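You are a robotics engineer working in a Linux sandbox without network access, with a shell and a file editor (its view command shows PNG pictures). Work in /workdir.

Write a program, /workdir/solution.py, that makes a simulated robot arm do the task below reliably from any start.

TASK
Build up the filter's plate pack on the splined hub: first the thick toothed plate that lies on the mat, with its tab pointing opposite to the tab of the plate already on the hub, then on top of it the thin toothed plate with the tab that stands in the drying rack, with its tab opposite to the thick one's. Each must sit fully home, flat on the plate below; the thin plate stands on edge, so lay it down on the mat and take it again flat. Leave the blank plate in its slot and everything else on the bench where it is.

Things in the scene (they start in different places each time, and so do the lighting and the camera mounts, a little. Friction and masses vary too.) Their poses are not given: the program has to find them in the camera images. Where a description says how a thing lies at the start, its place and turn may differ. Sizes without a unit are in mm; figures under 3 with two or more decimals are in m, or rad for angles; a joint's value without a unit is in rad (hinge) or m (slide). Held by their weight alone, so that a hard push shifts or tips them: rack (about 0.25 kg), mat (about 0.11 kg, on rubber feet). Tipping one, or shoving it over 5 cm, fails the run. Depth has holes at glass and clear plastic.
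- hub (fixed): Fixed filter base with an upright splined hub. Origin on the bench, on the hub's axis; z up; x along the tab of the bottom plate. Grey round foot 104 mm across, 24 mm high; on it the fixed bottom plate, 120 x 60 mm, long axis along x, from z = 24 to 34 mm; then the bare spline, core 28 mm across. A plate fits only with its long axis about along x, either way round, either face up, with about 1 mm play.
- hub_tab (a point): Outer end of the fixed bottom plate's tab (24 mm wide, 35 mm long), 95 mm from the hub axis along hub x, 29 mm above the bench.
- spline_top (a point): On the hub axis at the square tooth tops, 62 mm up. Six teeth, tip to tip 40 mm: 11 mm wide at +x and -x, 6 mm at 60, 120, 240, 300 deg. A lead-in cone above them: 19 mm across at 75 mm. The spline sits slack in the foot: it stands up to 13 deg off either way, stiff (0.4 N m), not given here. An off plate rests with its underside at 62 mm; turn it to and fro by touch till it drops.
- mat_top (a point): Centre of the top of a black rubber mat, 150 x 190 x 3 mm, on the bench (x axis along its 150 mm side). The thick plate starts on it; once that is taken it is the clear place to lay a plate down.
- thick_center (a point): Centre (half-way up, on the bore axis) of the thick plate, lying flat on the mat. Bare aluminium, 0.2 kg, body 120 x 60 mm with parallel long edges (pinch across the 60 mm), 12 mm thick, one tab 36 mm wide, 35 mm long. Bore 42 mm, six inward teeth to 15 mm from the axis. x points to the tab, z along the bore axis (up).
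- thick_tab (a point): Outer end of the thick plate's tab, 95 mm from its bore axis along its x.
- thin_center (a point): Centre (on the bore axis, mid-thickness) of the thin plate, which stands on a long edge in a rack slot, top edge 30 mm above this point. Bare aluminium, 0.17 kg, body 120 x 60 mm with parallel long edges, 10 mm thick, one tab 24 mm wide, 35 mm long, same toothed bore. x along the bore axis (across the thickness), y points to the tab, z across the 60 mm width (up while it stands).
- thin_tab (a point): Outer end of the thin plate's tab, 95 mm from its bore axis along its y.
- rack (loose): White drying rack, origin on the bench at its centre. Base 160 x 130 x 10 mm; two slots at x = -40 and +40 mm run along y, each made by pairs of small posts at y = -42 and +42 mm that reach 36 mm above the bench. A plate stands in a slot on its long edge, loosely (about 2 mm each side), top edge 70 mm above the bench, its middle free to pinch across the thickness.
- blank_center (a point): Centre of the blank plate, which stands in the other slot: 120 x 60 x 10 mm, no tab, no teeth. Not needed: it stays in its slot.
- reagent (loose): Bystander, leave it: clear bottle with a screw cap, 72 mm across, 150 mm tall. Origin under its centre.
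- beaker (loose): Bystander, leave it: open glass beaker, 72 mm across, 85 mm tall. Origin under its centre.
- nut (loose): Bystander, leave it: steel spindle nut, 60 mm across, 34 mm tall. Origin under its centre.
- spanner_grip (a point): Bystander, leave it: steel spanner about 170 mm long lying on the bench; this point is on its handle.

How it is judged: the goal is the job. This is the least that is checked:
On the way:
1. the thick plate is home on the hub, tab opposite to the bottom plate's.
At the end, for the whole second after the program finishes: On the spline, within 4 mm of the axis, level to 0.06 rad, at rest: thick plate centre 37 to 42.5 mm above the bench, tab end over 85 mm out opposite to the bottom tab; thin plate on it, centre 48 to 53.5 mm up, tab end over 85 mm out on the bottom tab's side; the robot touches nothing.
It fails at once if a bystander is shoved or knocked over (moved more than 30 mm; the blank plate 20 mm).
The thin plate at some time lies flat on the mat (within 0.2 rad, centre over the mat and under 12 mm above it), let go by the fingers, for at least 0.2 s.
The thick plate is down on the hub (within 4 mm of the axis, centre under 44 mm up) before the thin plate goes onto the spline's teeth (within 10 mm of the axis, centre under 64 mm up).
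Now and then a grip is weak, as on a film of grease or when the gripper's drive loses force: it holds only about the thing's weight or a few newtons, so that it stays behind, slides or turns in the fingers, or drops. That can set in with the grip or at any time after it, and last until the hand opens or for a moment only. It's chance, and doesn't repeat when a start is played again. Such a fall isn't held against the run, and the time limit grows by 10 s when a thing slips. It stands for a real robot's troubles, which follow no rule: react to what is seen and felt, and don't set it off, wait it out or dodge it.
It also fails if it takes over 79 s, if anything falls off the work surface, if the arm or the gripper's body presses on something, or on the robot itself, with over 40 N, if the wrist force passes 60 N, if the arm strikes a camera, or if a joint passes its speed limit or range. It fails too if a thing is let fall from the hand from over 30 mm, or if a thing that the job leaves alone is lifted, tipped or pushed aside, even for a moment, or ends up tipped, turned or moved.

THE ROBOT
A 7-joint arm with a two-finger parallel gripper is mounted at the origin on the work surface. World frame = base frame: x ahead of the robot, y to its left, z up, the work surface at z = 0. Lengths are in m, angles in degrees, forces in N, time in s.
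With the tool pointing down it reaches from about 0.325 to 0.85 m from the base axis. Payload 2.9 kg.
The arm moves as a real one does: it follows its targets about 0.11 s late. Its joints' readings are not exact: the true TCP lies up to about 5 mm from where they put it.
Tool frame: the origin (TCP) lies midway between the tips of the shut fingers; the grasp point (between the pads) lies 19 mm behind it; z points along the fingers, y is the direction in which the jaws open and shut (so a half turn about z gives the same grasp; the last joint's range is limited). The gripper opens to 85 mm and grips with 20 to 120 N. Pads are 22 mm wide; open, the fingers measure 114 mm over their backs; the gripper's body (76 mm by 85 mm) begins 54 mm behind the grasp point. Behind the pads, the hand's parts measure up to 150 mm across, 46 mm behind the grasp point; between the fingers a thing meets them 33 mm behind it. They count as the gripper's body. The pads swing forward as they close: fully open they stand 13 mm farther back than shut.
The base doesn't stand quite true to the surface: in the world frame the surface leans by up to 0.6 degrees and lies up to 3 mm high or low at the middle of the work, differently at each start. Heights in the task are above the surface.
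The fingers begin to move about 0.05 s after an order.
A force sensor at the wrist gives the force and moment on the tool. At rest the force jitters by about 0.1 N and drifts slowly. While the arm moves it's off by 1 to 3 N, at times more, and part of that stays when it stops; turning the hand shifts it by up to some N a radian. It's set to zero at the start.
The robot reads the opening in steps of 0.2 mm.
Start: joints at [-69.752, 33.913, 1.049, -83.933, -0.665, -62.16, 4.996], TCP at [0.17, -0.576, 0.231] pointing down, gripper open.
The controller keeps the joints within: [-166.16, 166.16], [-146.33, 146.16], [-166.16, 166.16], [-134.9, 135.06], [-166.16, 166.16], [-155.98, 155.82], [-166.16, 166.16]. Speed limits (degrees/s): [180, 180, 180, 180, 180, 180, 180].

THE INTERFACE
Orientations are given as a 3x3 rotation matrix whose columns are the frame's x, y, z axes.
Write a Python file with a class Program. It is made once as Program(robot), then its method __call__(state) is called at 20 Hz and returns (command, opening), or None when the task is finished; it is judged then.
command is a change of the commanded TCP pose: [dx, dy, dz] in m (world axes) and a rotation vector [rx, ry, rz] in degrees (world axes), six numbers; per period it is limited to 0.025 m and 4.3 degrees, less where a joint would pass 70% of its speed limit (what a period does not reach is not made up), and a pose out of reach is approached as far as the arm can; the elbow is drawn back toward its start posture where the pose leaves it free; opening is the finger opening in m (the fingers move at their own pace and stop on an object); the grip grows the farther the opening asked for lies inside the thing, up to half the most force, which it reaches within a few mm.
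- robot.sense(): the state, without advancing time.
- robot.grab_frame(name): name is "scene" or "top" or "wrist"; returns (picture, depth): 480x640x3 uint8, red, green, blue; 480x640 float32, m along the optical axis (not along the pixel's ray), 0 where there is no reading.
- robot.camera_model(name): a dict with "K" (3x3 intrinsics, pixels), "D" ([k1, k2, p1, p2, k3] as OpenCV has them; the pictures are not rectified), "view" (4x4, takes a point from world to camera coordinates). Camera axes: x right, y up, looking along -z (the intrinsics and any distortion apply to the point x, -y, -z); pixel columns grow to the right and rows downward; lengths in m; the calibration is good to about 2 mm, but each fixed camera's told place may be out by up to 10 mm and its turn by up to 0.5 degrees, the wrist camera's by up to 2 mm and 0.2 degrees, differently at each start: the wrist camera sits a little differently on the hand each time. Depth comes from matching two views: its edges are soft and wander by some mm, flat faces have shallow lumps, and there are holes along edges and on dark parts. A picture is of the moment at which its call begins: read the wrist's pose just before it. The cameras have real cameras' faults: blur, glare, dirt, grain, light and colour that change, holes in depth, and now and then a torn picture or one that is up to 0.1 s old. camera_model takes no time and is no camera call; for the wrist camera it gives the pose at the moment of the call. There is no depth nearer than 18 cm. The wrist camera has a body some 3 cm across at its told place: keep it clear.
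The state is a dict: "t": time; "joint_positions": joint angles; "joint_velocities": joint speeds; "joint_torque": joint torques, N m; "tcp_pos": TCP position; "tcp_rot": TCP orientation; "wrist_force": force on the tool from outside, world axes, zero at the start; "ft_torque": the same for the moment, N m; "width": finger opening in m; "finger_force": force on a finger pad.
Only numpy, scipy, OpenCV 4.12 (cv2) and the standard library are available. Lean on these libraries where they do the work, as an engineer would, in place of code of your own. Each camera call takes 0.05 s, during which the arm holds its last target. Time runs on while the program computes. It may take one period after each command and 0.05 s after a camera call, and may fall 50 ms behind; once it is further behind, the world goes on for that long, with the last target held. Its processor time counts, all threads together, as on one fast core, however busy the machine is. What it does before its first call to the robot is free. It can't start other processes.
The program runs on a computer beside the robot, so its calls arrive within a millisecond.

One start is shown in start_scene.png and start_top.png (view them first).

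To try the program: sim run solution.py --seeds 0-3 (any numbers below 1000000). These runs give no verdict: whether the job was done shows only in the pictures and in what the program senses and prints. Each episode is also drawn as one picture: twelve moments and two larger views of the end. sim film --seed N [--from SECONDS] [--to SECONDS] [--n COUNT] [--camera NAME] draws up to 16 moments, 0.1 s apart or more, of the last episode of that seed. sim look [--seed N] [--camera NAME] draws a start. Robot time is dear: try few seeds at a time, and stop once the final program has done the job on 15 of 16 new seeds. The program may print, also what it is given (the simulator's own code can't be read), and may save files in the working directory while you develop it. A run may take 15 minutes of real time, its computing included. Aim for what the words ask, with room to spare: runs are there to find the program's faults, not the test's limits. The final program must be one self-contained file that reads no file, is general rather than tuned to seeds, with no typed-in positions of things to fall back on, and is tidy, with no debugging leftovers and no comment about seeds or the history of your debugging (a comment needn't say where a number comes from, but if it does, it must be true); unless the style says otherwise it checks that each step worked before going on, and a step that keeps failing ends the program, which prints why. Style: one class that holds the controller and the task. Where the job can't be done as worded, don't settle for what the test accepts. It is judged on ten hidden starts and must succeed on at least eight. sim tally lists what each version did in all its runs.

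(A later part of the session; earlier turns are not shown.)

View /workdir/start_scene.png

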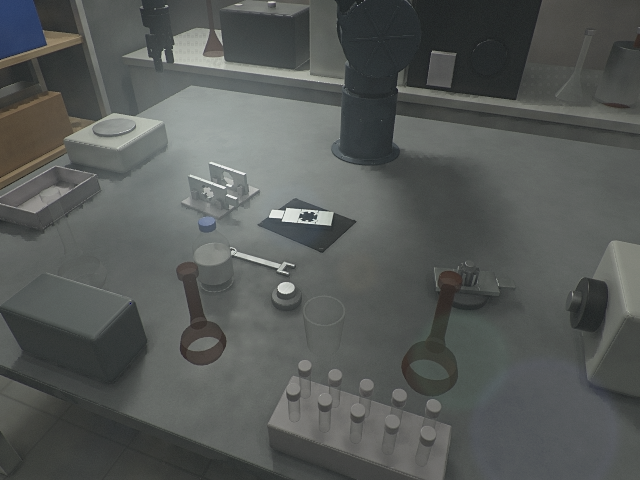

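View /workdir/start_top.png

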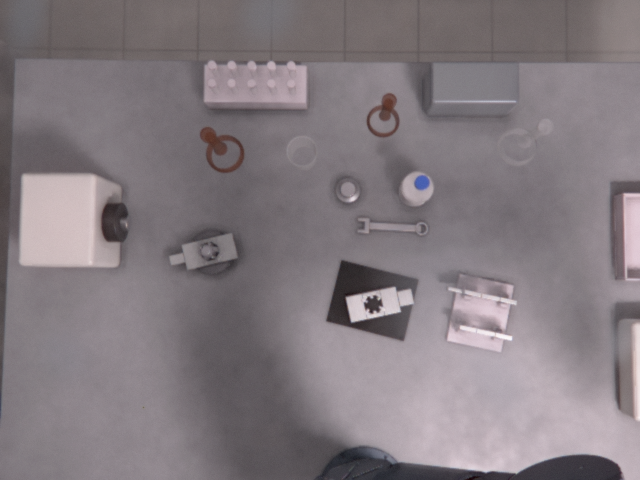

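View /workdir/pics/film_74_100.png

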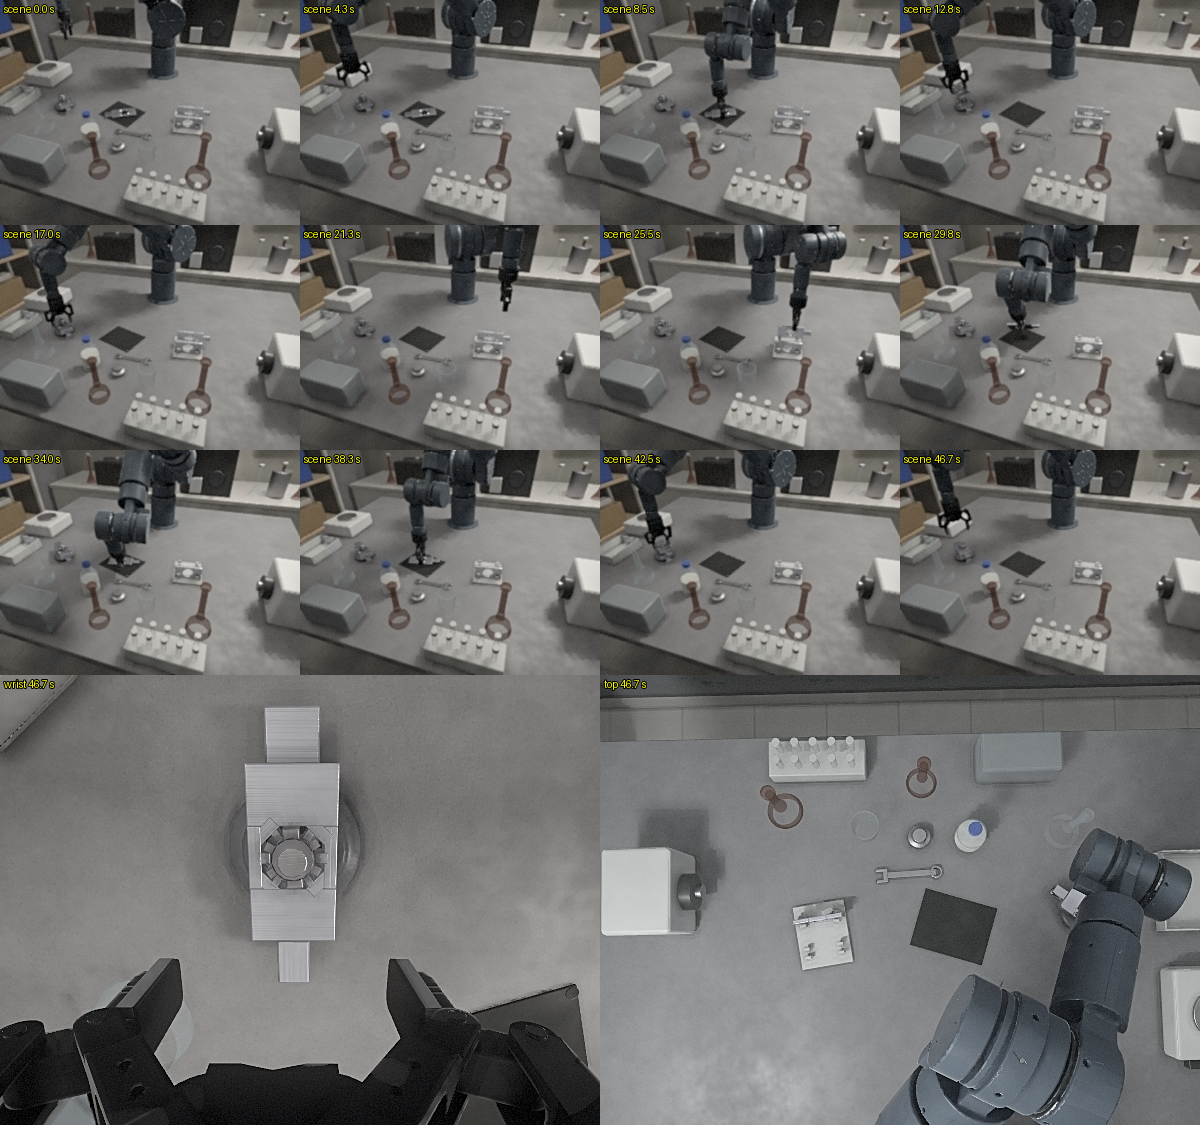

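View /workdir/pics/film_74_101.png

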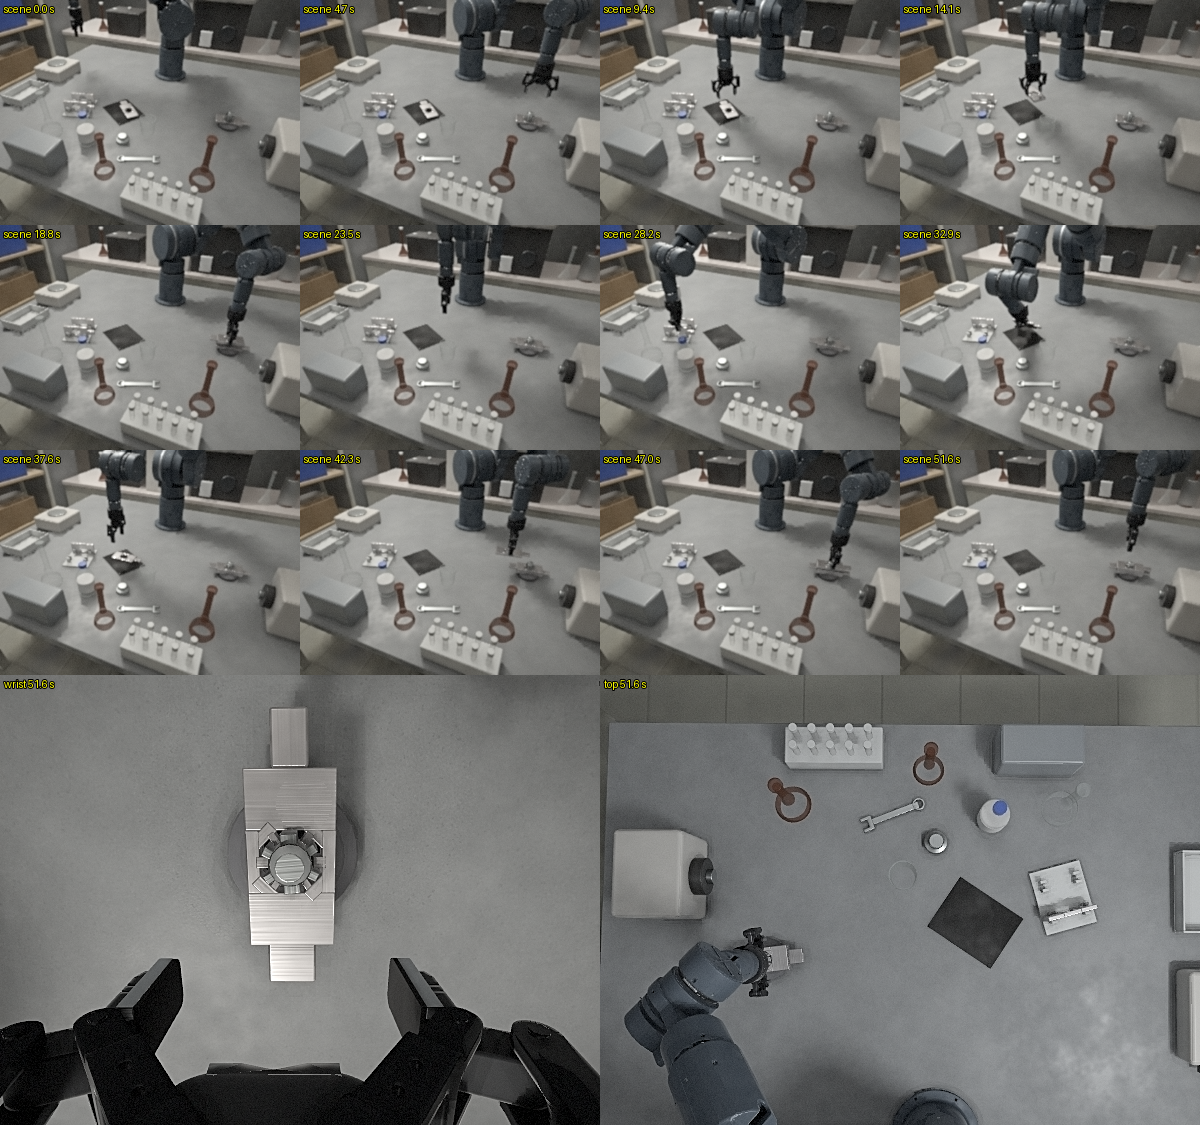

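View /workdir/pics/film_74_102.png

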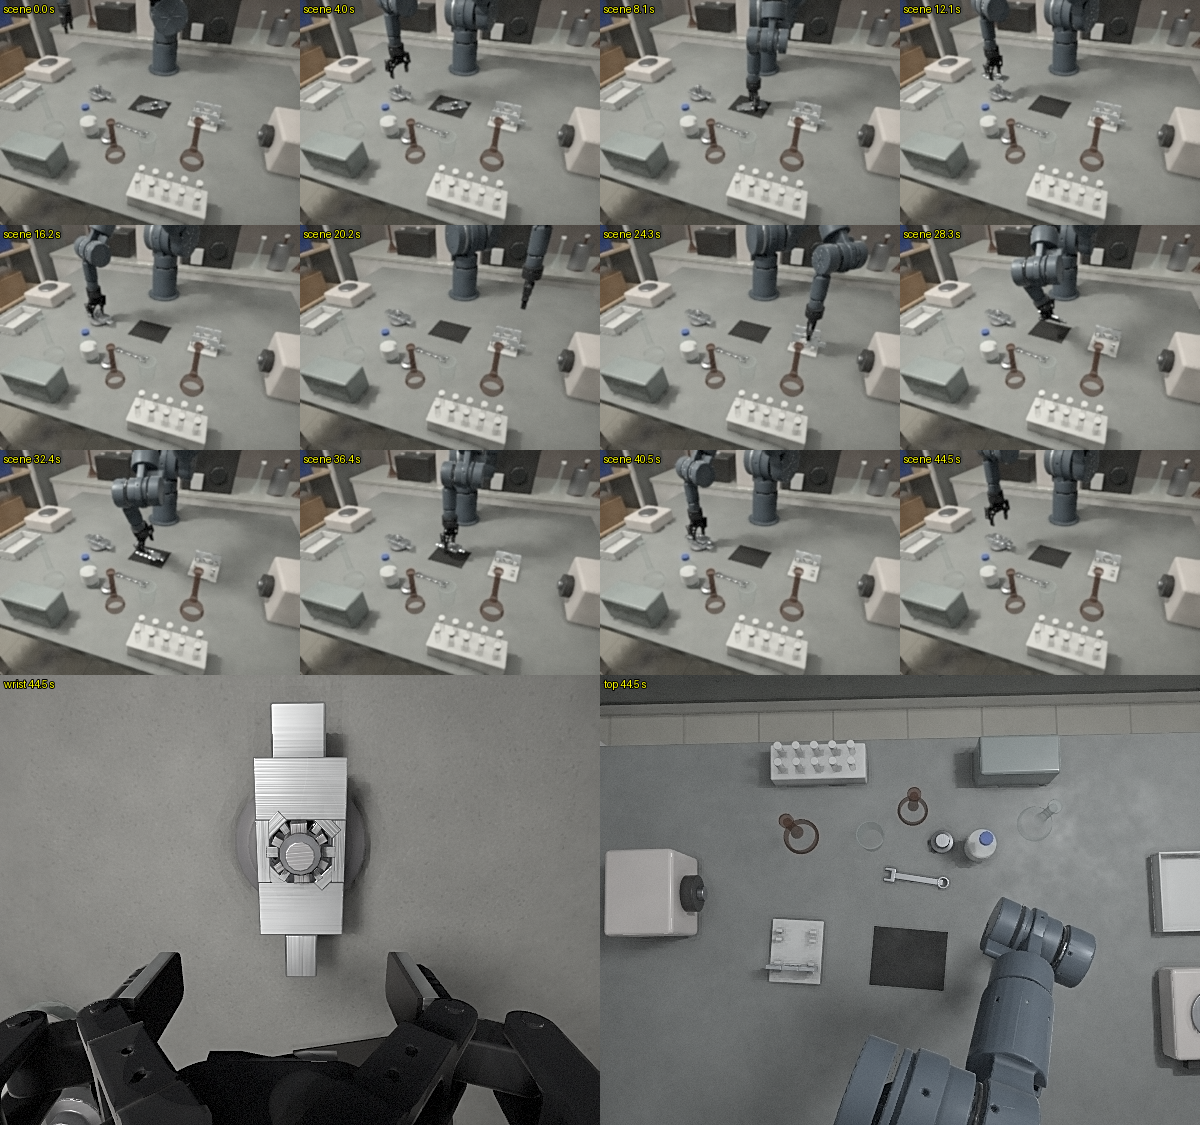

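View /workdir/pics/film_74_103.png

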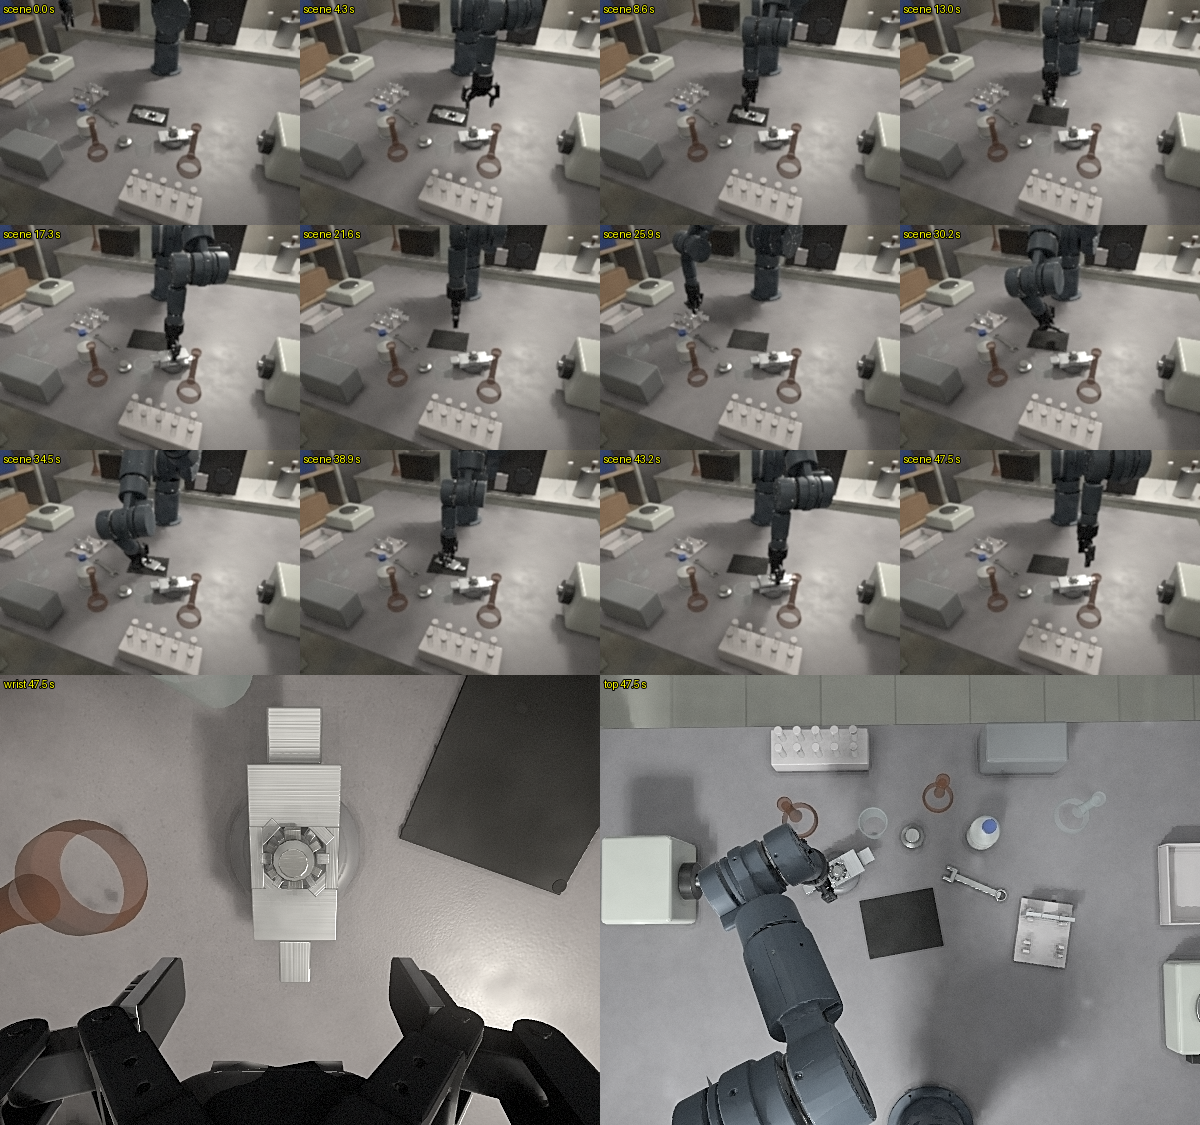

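```bash
cd /workdir; sim run solution.py --seeds 104-107
```

```text
seed 104: ran (47.28 s, 0.92 s of it while the program computed)
  peaks (forces smoothed over 0.04 s; joint_speed as a share of its limit): {'wrist_N': 19.23, 'joint_speed': 0.51}
  printed:
    Both plates are home.
seed 105: ran (47.38 s, 0.93 s of it while the program computed)
  peaks (forces smoothed over 0.04 s; joint_speed as a share of its limit): {'wrist_N': 16.56, 'joint_speed': 0.56}
  printed:
    Both plates are home.
seed 106: ran (59.08 s, 1.02 s of it while the program computed)
  peaks (forces smoothed over 0.04 s; joint_speed as a share of its limit): {'wrist_N': 17.12, 'joint_speed': 0.54}
  printed:
    26.3 s, fitting the thin plate: the grip is weak
    45.1 s, fitting the thin plate: the plate slipped out of the fingers
    Both plates are home.
seed 107: ran (53.27 s, 0.87 s of it while the program computed)
  peaks (forces smoothed over 0.04 s; joint_speed as a share of its limit): {'wrist_N': 15.86, 'joint_speed': 0.56}
  printed:
    10.7 s, fitting the thick plate: the grip is weak
    Both plates are home.
seed 104 drawn, picture: /workdir/pics/film_78_104.png
seed 105 drawn, picture: /workdir/pics/film_78_105.png
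seed 106 drawn, picture: /workdir/pics/film_78_106.png
seed 107 drawn, picture: /workdir/pics/film_78_107.png
4 run
```

View /workdir/pics/film_78_106.png

```bash
cd /workdir; cat > mont.py <<'EOF'
import sys,cv2,numpy as np
rows=[]
for f in sys.argv[1:]:
    im=cv2.imread(f)
    end=im[675:]
    pair=np.vstack([im[0:225,0:300],im[450:675,900:1200]])
    rows.append(np.hstack([pair,end]))
cv2.imwrite('a.png',np.vstack(rows))
EOF
python3 mont.py pics/film_78_104.png pics/film_78_105.png pics/film_78_107.png; sim film --seed 106 --from 42 --to 54 --n 16
```

View /workdir/a.png

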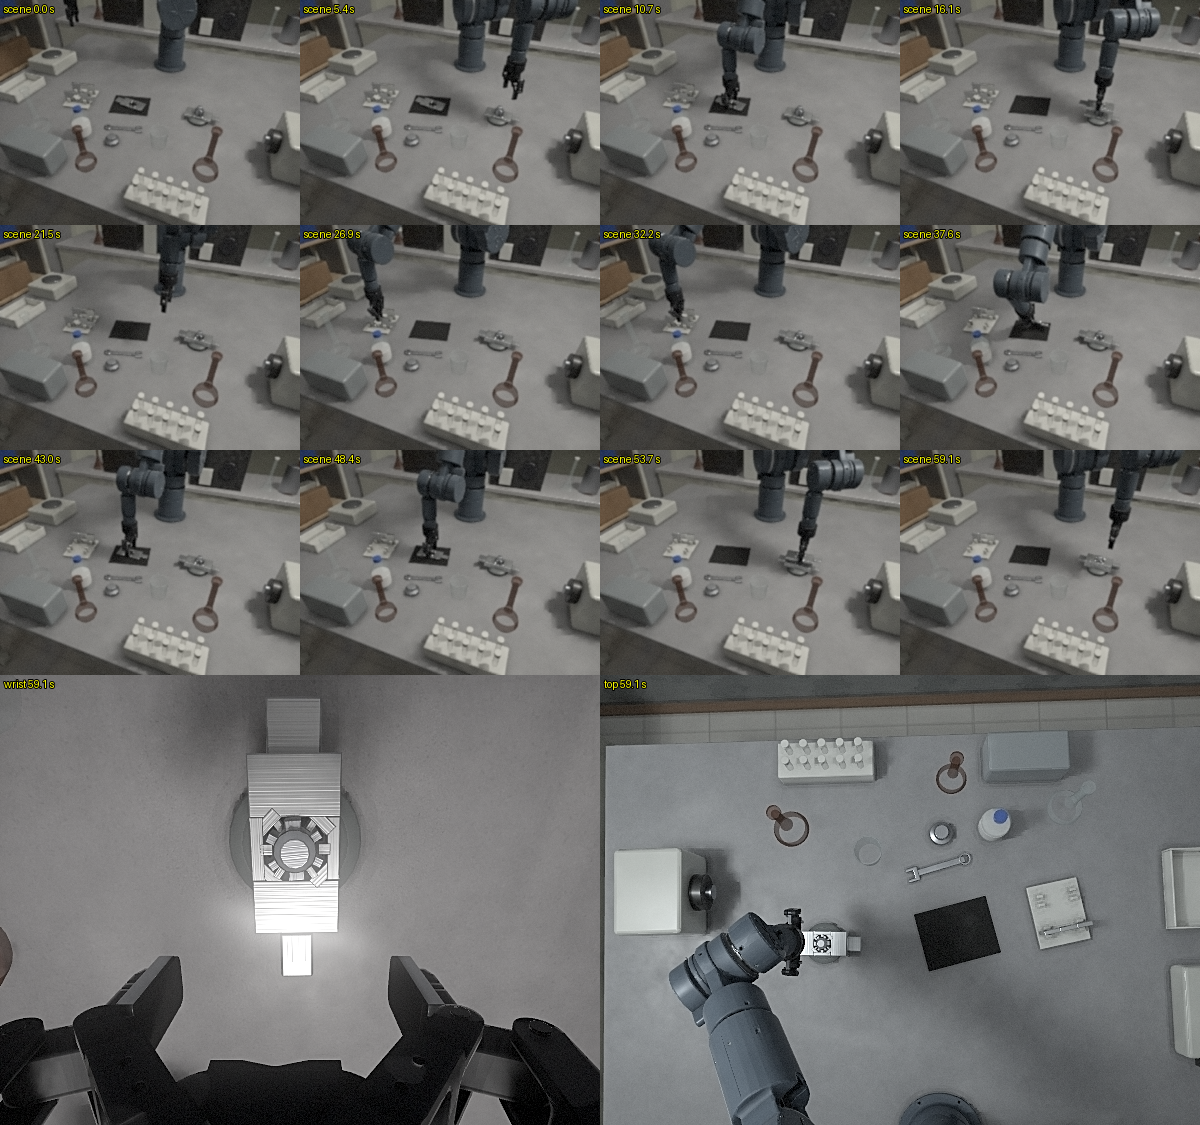

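```text
picture: /workdir/pics/part_4_106.png
```

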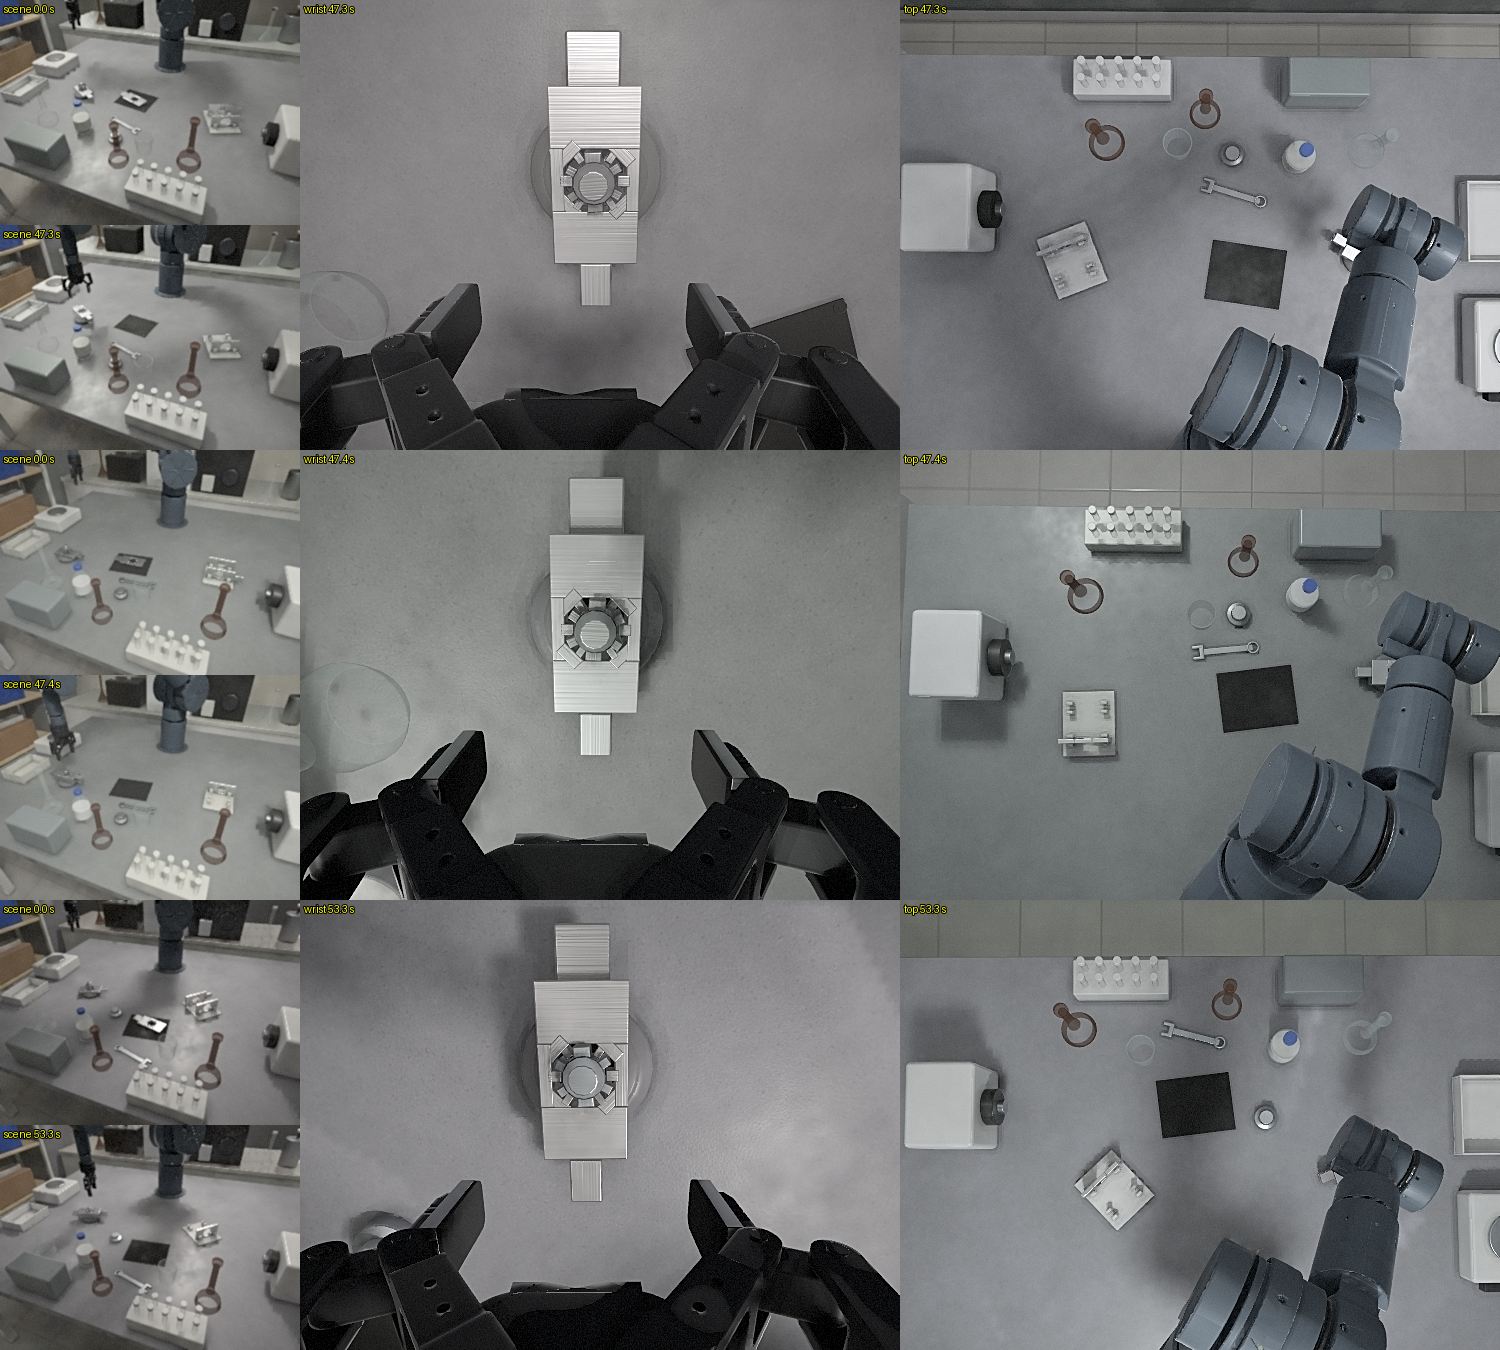

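View /workdir/pics/part_4_106.png

```bash
cd /workdir; sim run solution.py --seeds 108-111
```

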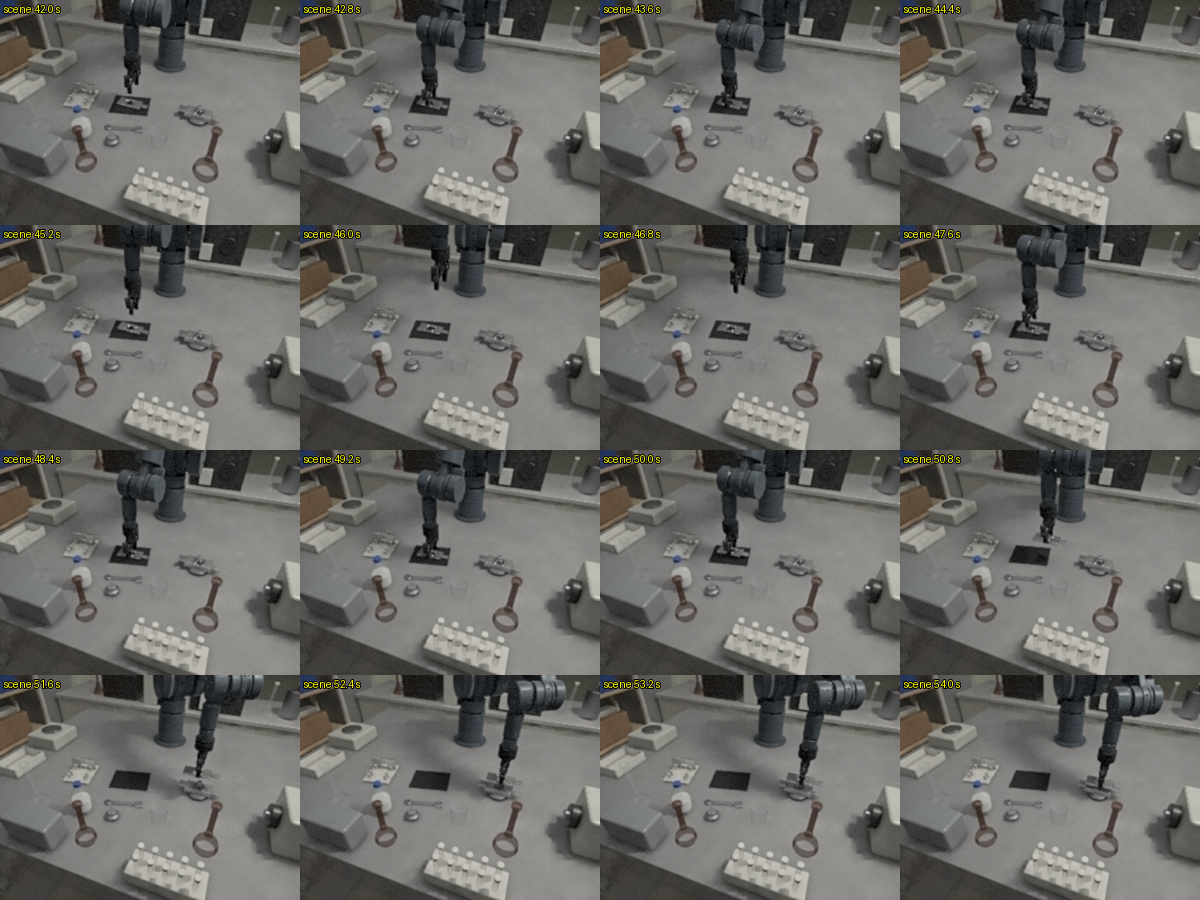

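```text
seed 108: ran (46.73 s, 0.92 s of it while the program computed)
  peaks (forces smoothed over 0.04 s; joint_speed as a share of its limit): {'wrist_N': 16.94, 'joint_speed': 0.49}
  printed:
    Both plates are home.
seed 109: ran (46.59 s, 0.84 s of it while the program computed)
  peaks (forces smoothed over 0.04 s; joint_speed as a share of its limit): {'wrist_N': 15.49, 'joint_speed': 0.56}
  printed:
    Both plates are home.
seed 110: ran (52.75 s, 1.05 s of it while the program computed)
  peaks (forces smoothed over 0.04 s; joint_speed as a share of its limit): {'wrist_N': 19.96, 'joint_speed': 0.51}
  printed:
    25.6 s, fitting the thin plate: the grip is weak
    Both plates are home.
seed 111: ran (47.69 s, 0.84 s of it while the program computed)
  peaks (forces smoothed over 0.04 s; joint_speed as a share of its limit): {'wrist_N': 14.16, 'joint_speed': 0.52}
  printed:
    Both plates are home.
seed 108 drawn, picture: /workdir/pics/film_82_108.png
seed 109 drawn, picture: /workdir/pics/film_82_109.png
seed 110 drawn, picture: /workdir/pics/film_82_110.png
seed 111 drawn, picture: /workdir/pics/film_82_111.png
4 run
```

```bash
cd /workdir; python3 mont.py pics/film_82_1{08,09,10,11}.png; cp a.png b.png; sim run solution.py --seeds 112-115
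```

View /workdir/b.png

```text
seed 112: ran (46.03 s, 0.88 s of it while the program computed)
  peaks (forces smoothed over 0.04 s; joint_speed as a share of its limit): {'wrist_N': 24.36, 'joint_speed': 0.5}
  printed:
    Both plates are home.
seed 113: ran (46.65 s, 0.85 s of it while the program computed)
  peaks (forces smoothed over 0.04 s; joint_speed as a share of its limit): {'wrist_N': 19.38, 'joint_speed': 0.53}
  printed:
    Both plates are home.
seed 114: ran (55.87 s, 0.82 s of it while the program computed)
  peaks (forces smoothed over 0.04 s; joint_speed as a share of its limit): {'wrist_N': 19.19, 'joint_speed': 0.53}
  printed:
    27.5 s, fitting the thin plate: the grip is weak
    Both plates are home.
seed 115: ran (46.45 s, 0.8 s of it while the program computed)
  peaks (forces smoothed over 0.04 s; joint_speed as a share of its limit): {'wrist_N': 19.49, 'joint_speed': 0.54}
  printed:
    Both plates are home.
seed 112 drawn, picture: /workdir/pics/film_86_112.png
seed 113 drawn, picture: /workdir/pics/film_86_113.png
seed 114 drawn, picture: /workdir/pics/film_86_114.png
seed 115 drawn, picture: /workdir/pics/film_86_115.png
4 run
```

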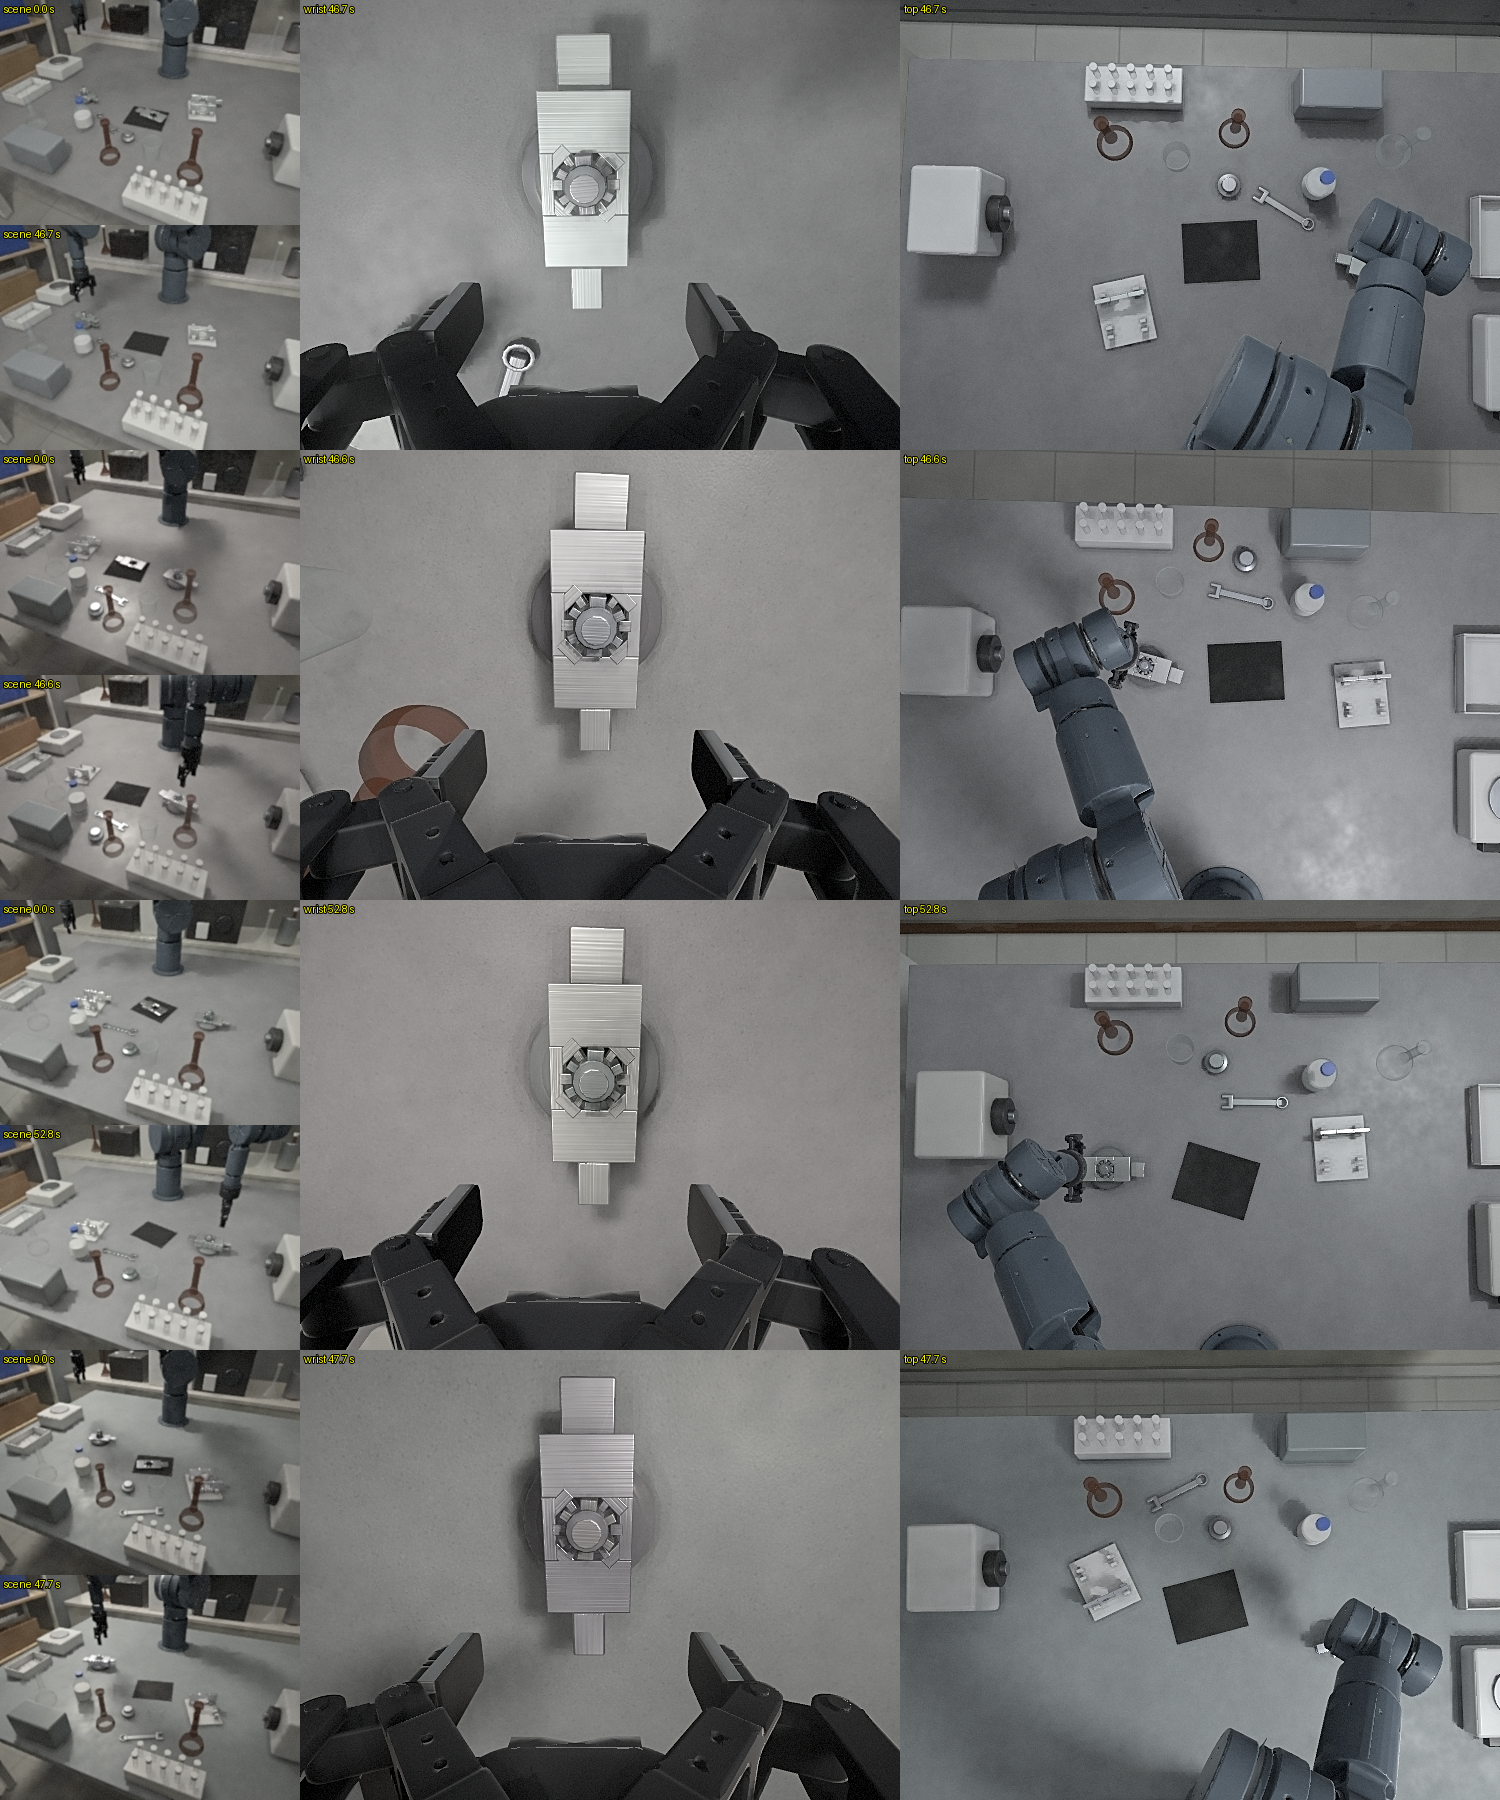

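```bash
cd /workdir; python3 mont.py pics/film_86_11{2,3,4,5}.png; sim tally | cut -c1-330
```

View /workdir/a.png

```text
versions 1-2: 12 runs
version 3, dev.py: 2 runs, on seeds 0-1; peak wrist force 39 N, highest fall 0 mm, largest shift of a thing to be left alone 7 mm
version 4, dev.py: 3 runs, on seeds 0-2; peak wrist force 2 N, highest fall 0 mm, largest shift of a thing to be left alone 0 mm
version 5, dev.py: 4 runs, on seeds 0-3; peak wrist force 24 N, highest fall 0 mm, largest shift of a thing to be left alone 2 mm
version 6, dev.py: 6 runs, on seeds 1-6; peak wrist force 32 N, highest fall 14 mm, largest shift of a thing to be left alone 3 mm
version 7, dev.py: 8 runs, on seeds 6-13; peak wrist force 39 N, highest fall 0 mm, largest shift of a thing to be left alone 2 mm
version 8, dev.py: 12 runs, on seeds 14-25; peak wrist force 62 N, highest fall 72 mm, largest shift of a thing to be left alone 8 mm
version 9, dev.py: 8 runs, on seeds 26-33; peak wrist force 45 N, highest fall 46 mm, largest shift of a thing to be left alone 3 mm
version 10, dev.py: 4 runs, on seeds 34-37; peak wrist force 53 N, highest fall 12 mm, largest shift of a thing to be left alone 1 mm
version 11, dev.py: 3 runs, on seeds 35-37; peak wrist force 32 N, highest fall 0 mm, largest shift of a thing to be left alone 1 mm
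version 12, dev.py: 4 runs, on seeds 38-41; peak wrist force 49 N, highest fall 0 mm, largest shift of a thing to be left alone 2 mm
version 13, dev.py: 4 runs, on seeds 39-42; peak wrist force 23 N, highest fall 3 mm, largest shift of a thing to be left alone 3 mm
version 14, solution.py as it stands: 16 runs, on seeds 100-115; peak wrist force 25 N, highest fall 47 mm, largest shift of a thing to be left alone 3 mm
```

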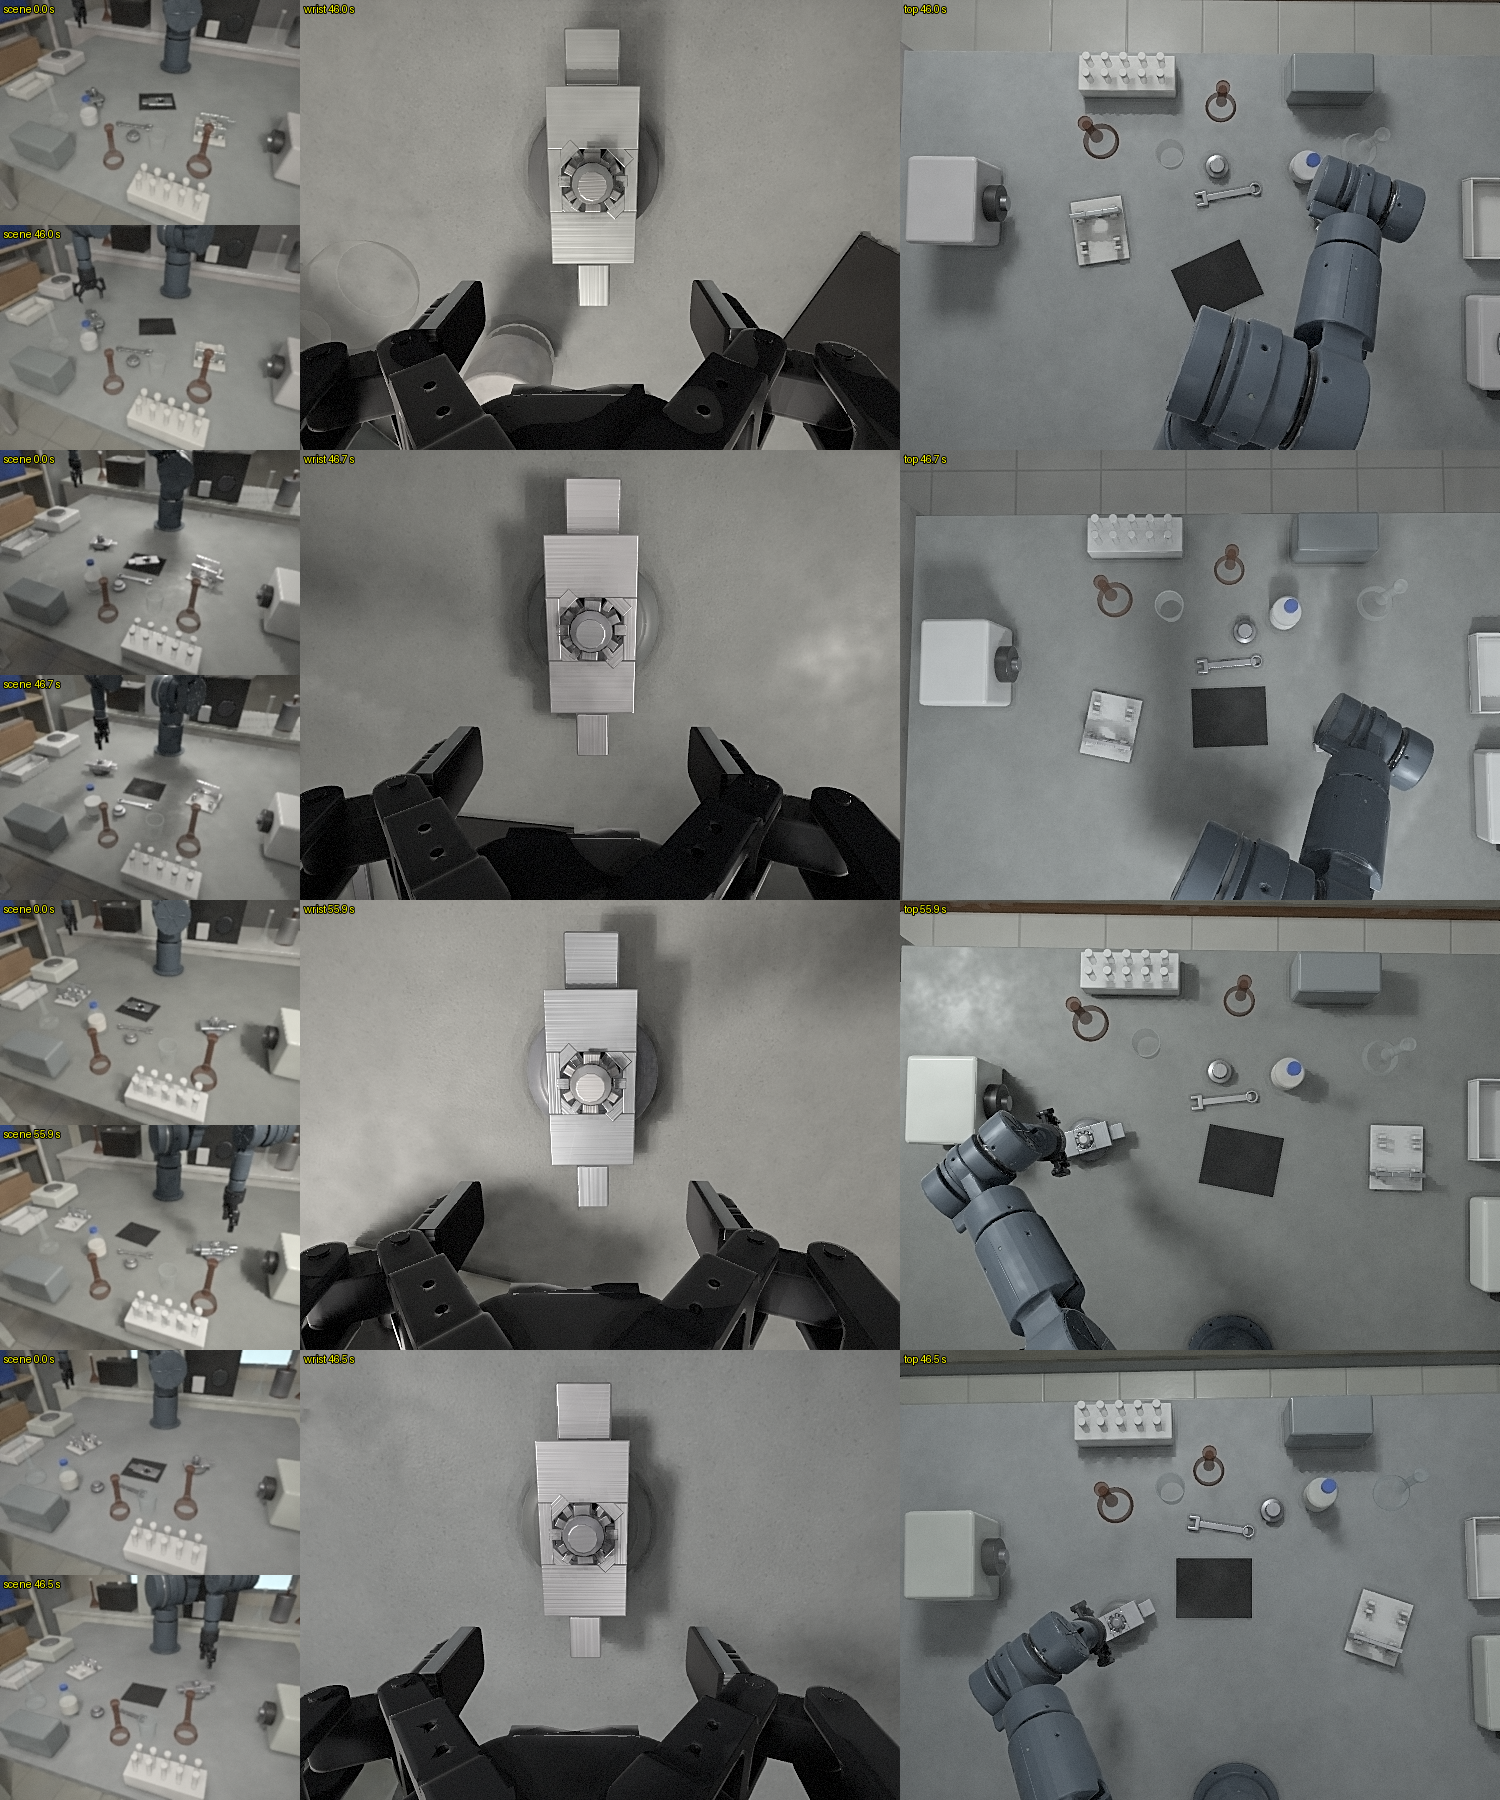

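```bash
cd /workdir; sim film --seed 106 --from 44.3 --to 45.4 --n 12; sim film --seed 106 --from 44.3 --to 45.4 --n 12 --camera wrist; sim tally --help 2>&1 | head
```

```text
picture: /workdir/pics/part_5_106.png
picture: /workdir/pics/part_6_106.png
usage: sim tally [-h] [program]

positional arguments:
  program

options:
  -h, --help  show this help message and exit
```

View /workdir/pics/part_5_106.png

View /workdir/pics/part_6_106.png

```bash
cd /workdir; sim tally solution.py | tail -5
```

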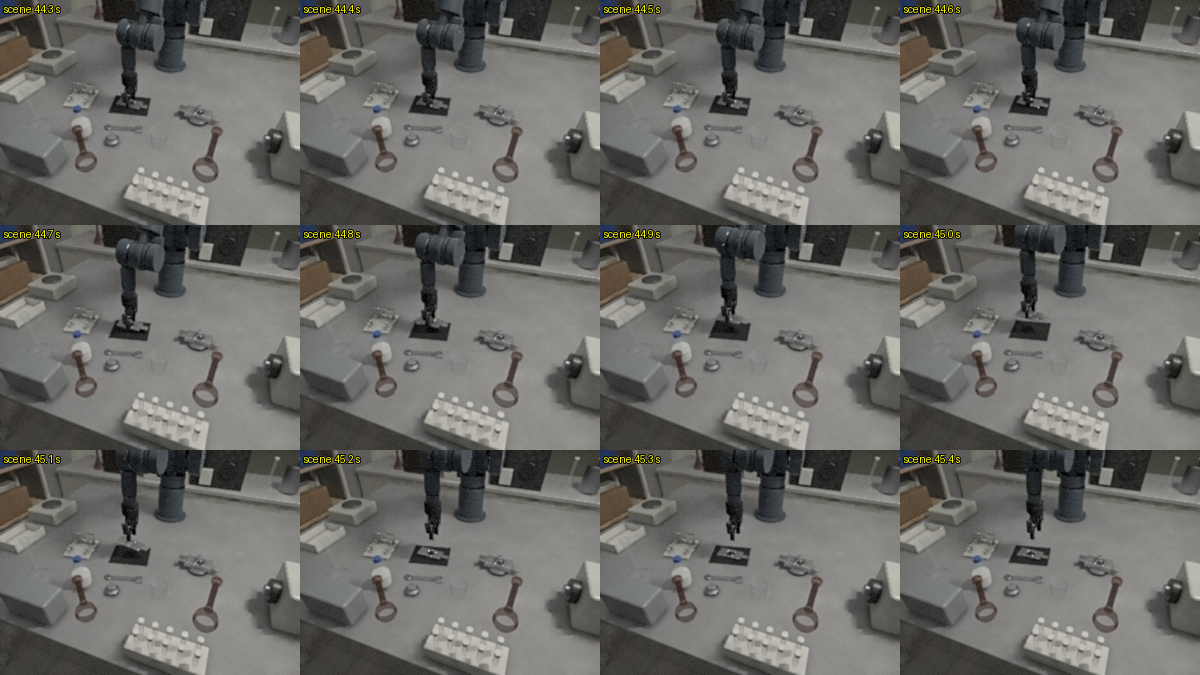

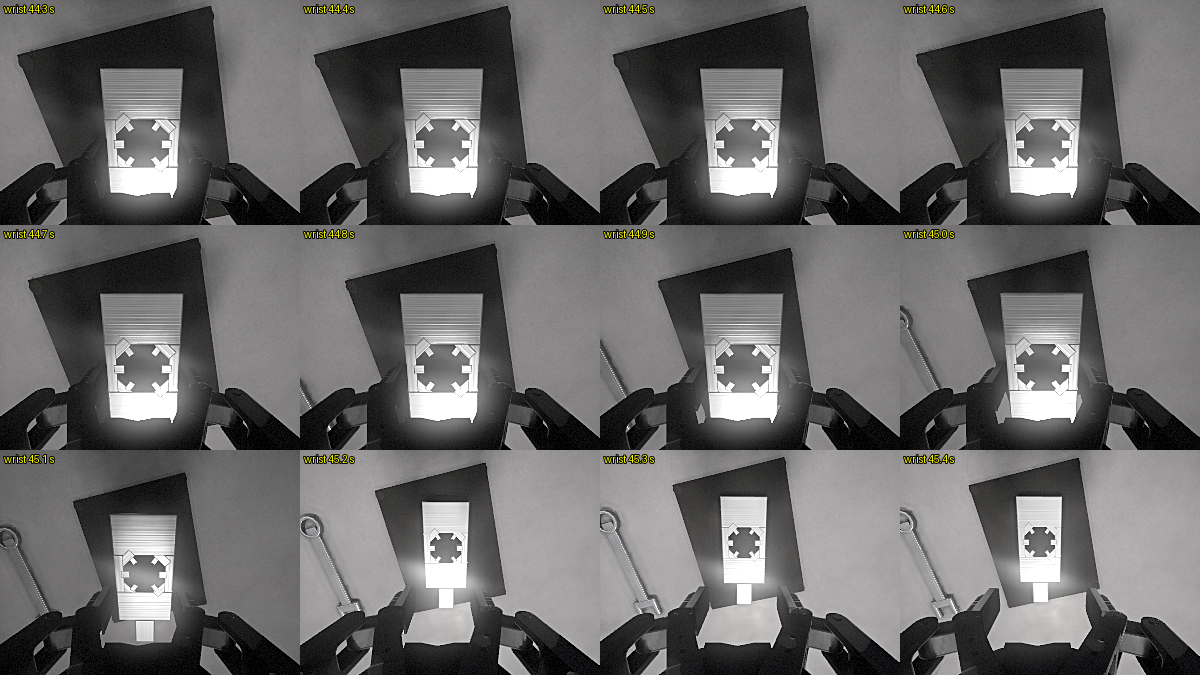

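```text
version 10, dev.py: 4 runs, on seeds 34-37; peak wrist force 53 N, highest fall 12 mm, largest shift of a thing to be left alone 1 mm
version 11, dev.py: 3 runs, on seeds 35-37; peak wrist force 32 N, highest fall 0 mm, largest shift of a thing to be left alone 1 mm
version 12, dev.py: 4 runs, on seeds 38-41; peak wrist force 49 N, highest fall 0 mm, largest shift of a thing to be left alone 2 mm
version 13, dev.py: 4 runs, on seeds 39-42; peak wrist force 23 N, highest fall 3 mm, largest shift of a thing to be left alone 3 mm
version 14, solution.py as it stands: 16 runs, on seeds 100-115; peak wrist force 25 N, highest fall 47 mm, largest shift of a thing to be left alone 3 mm
```

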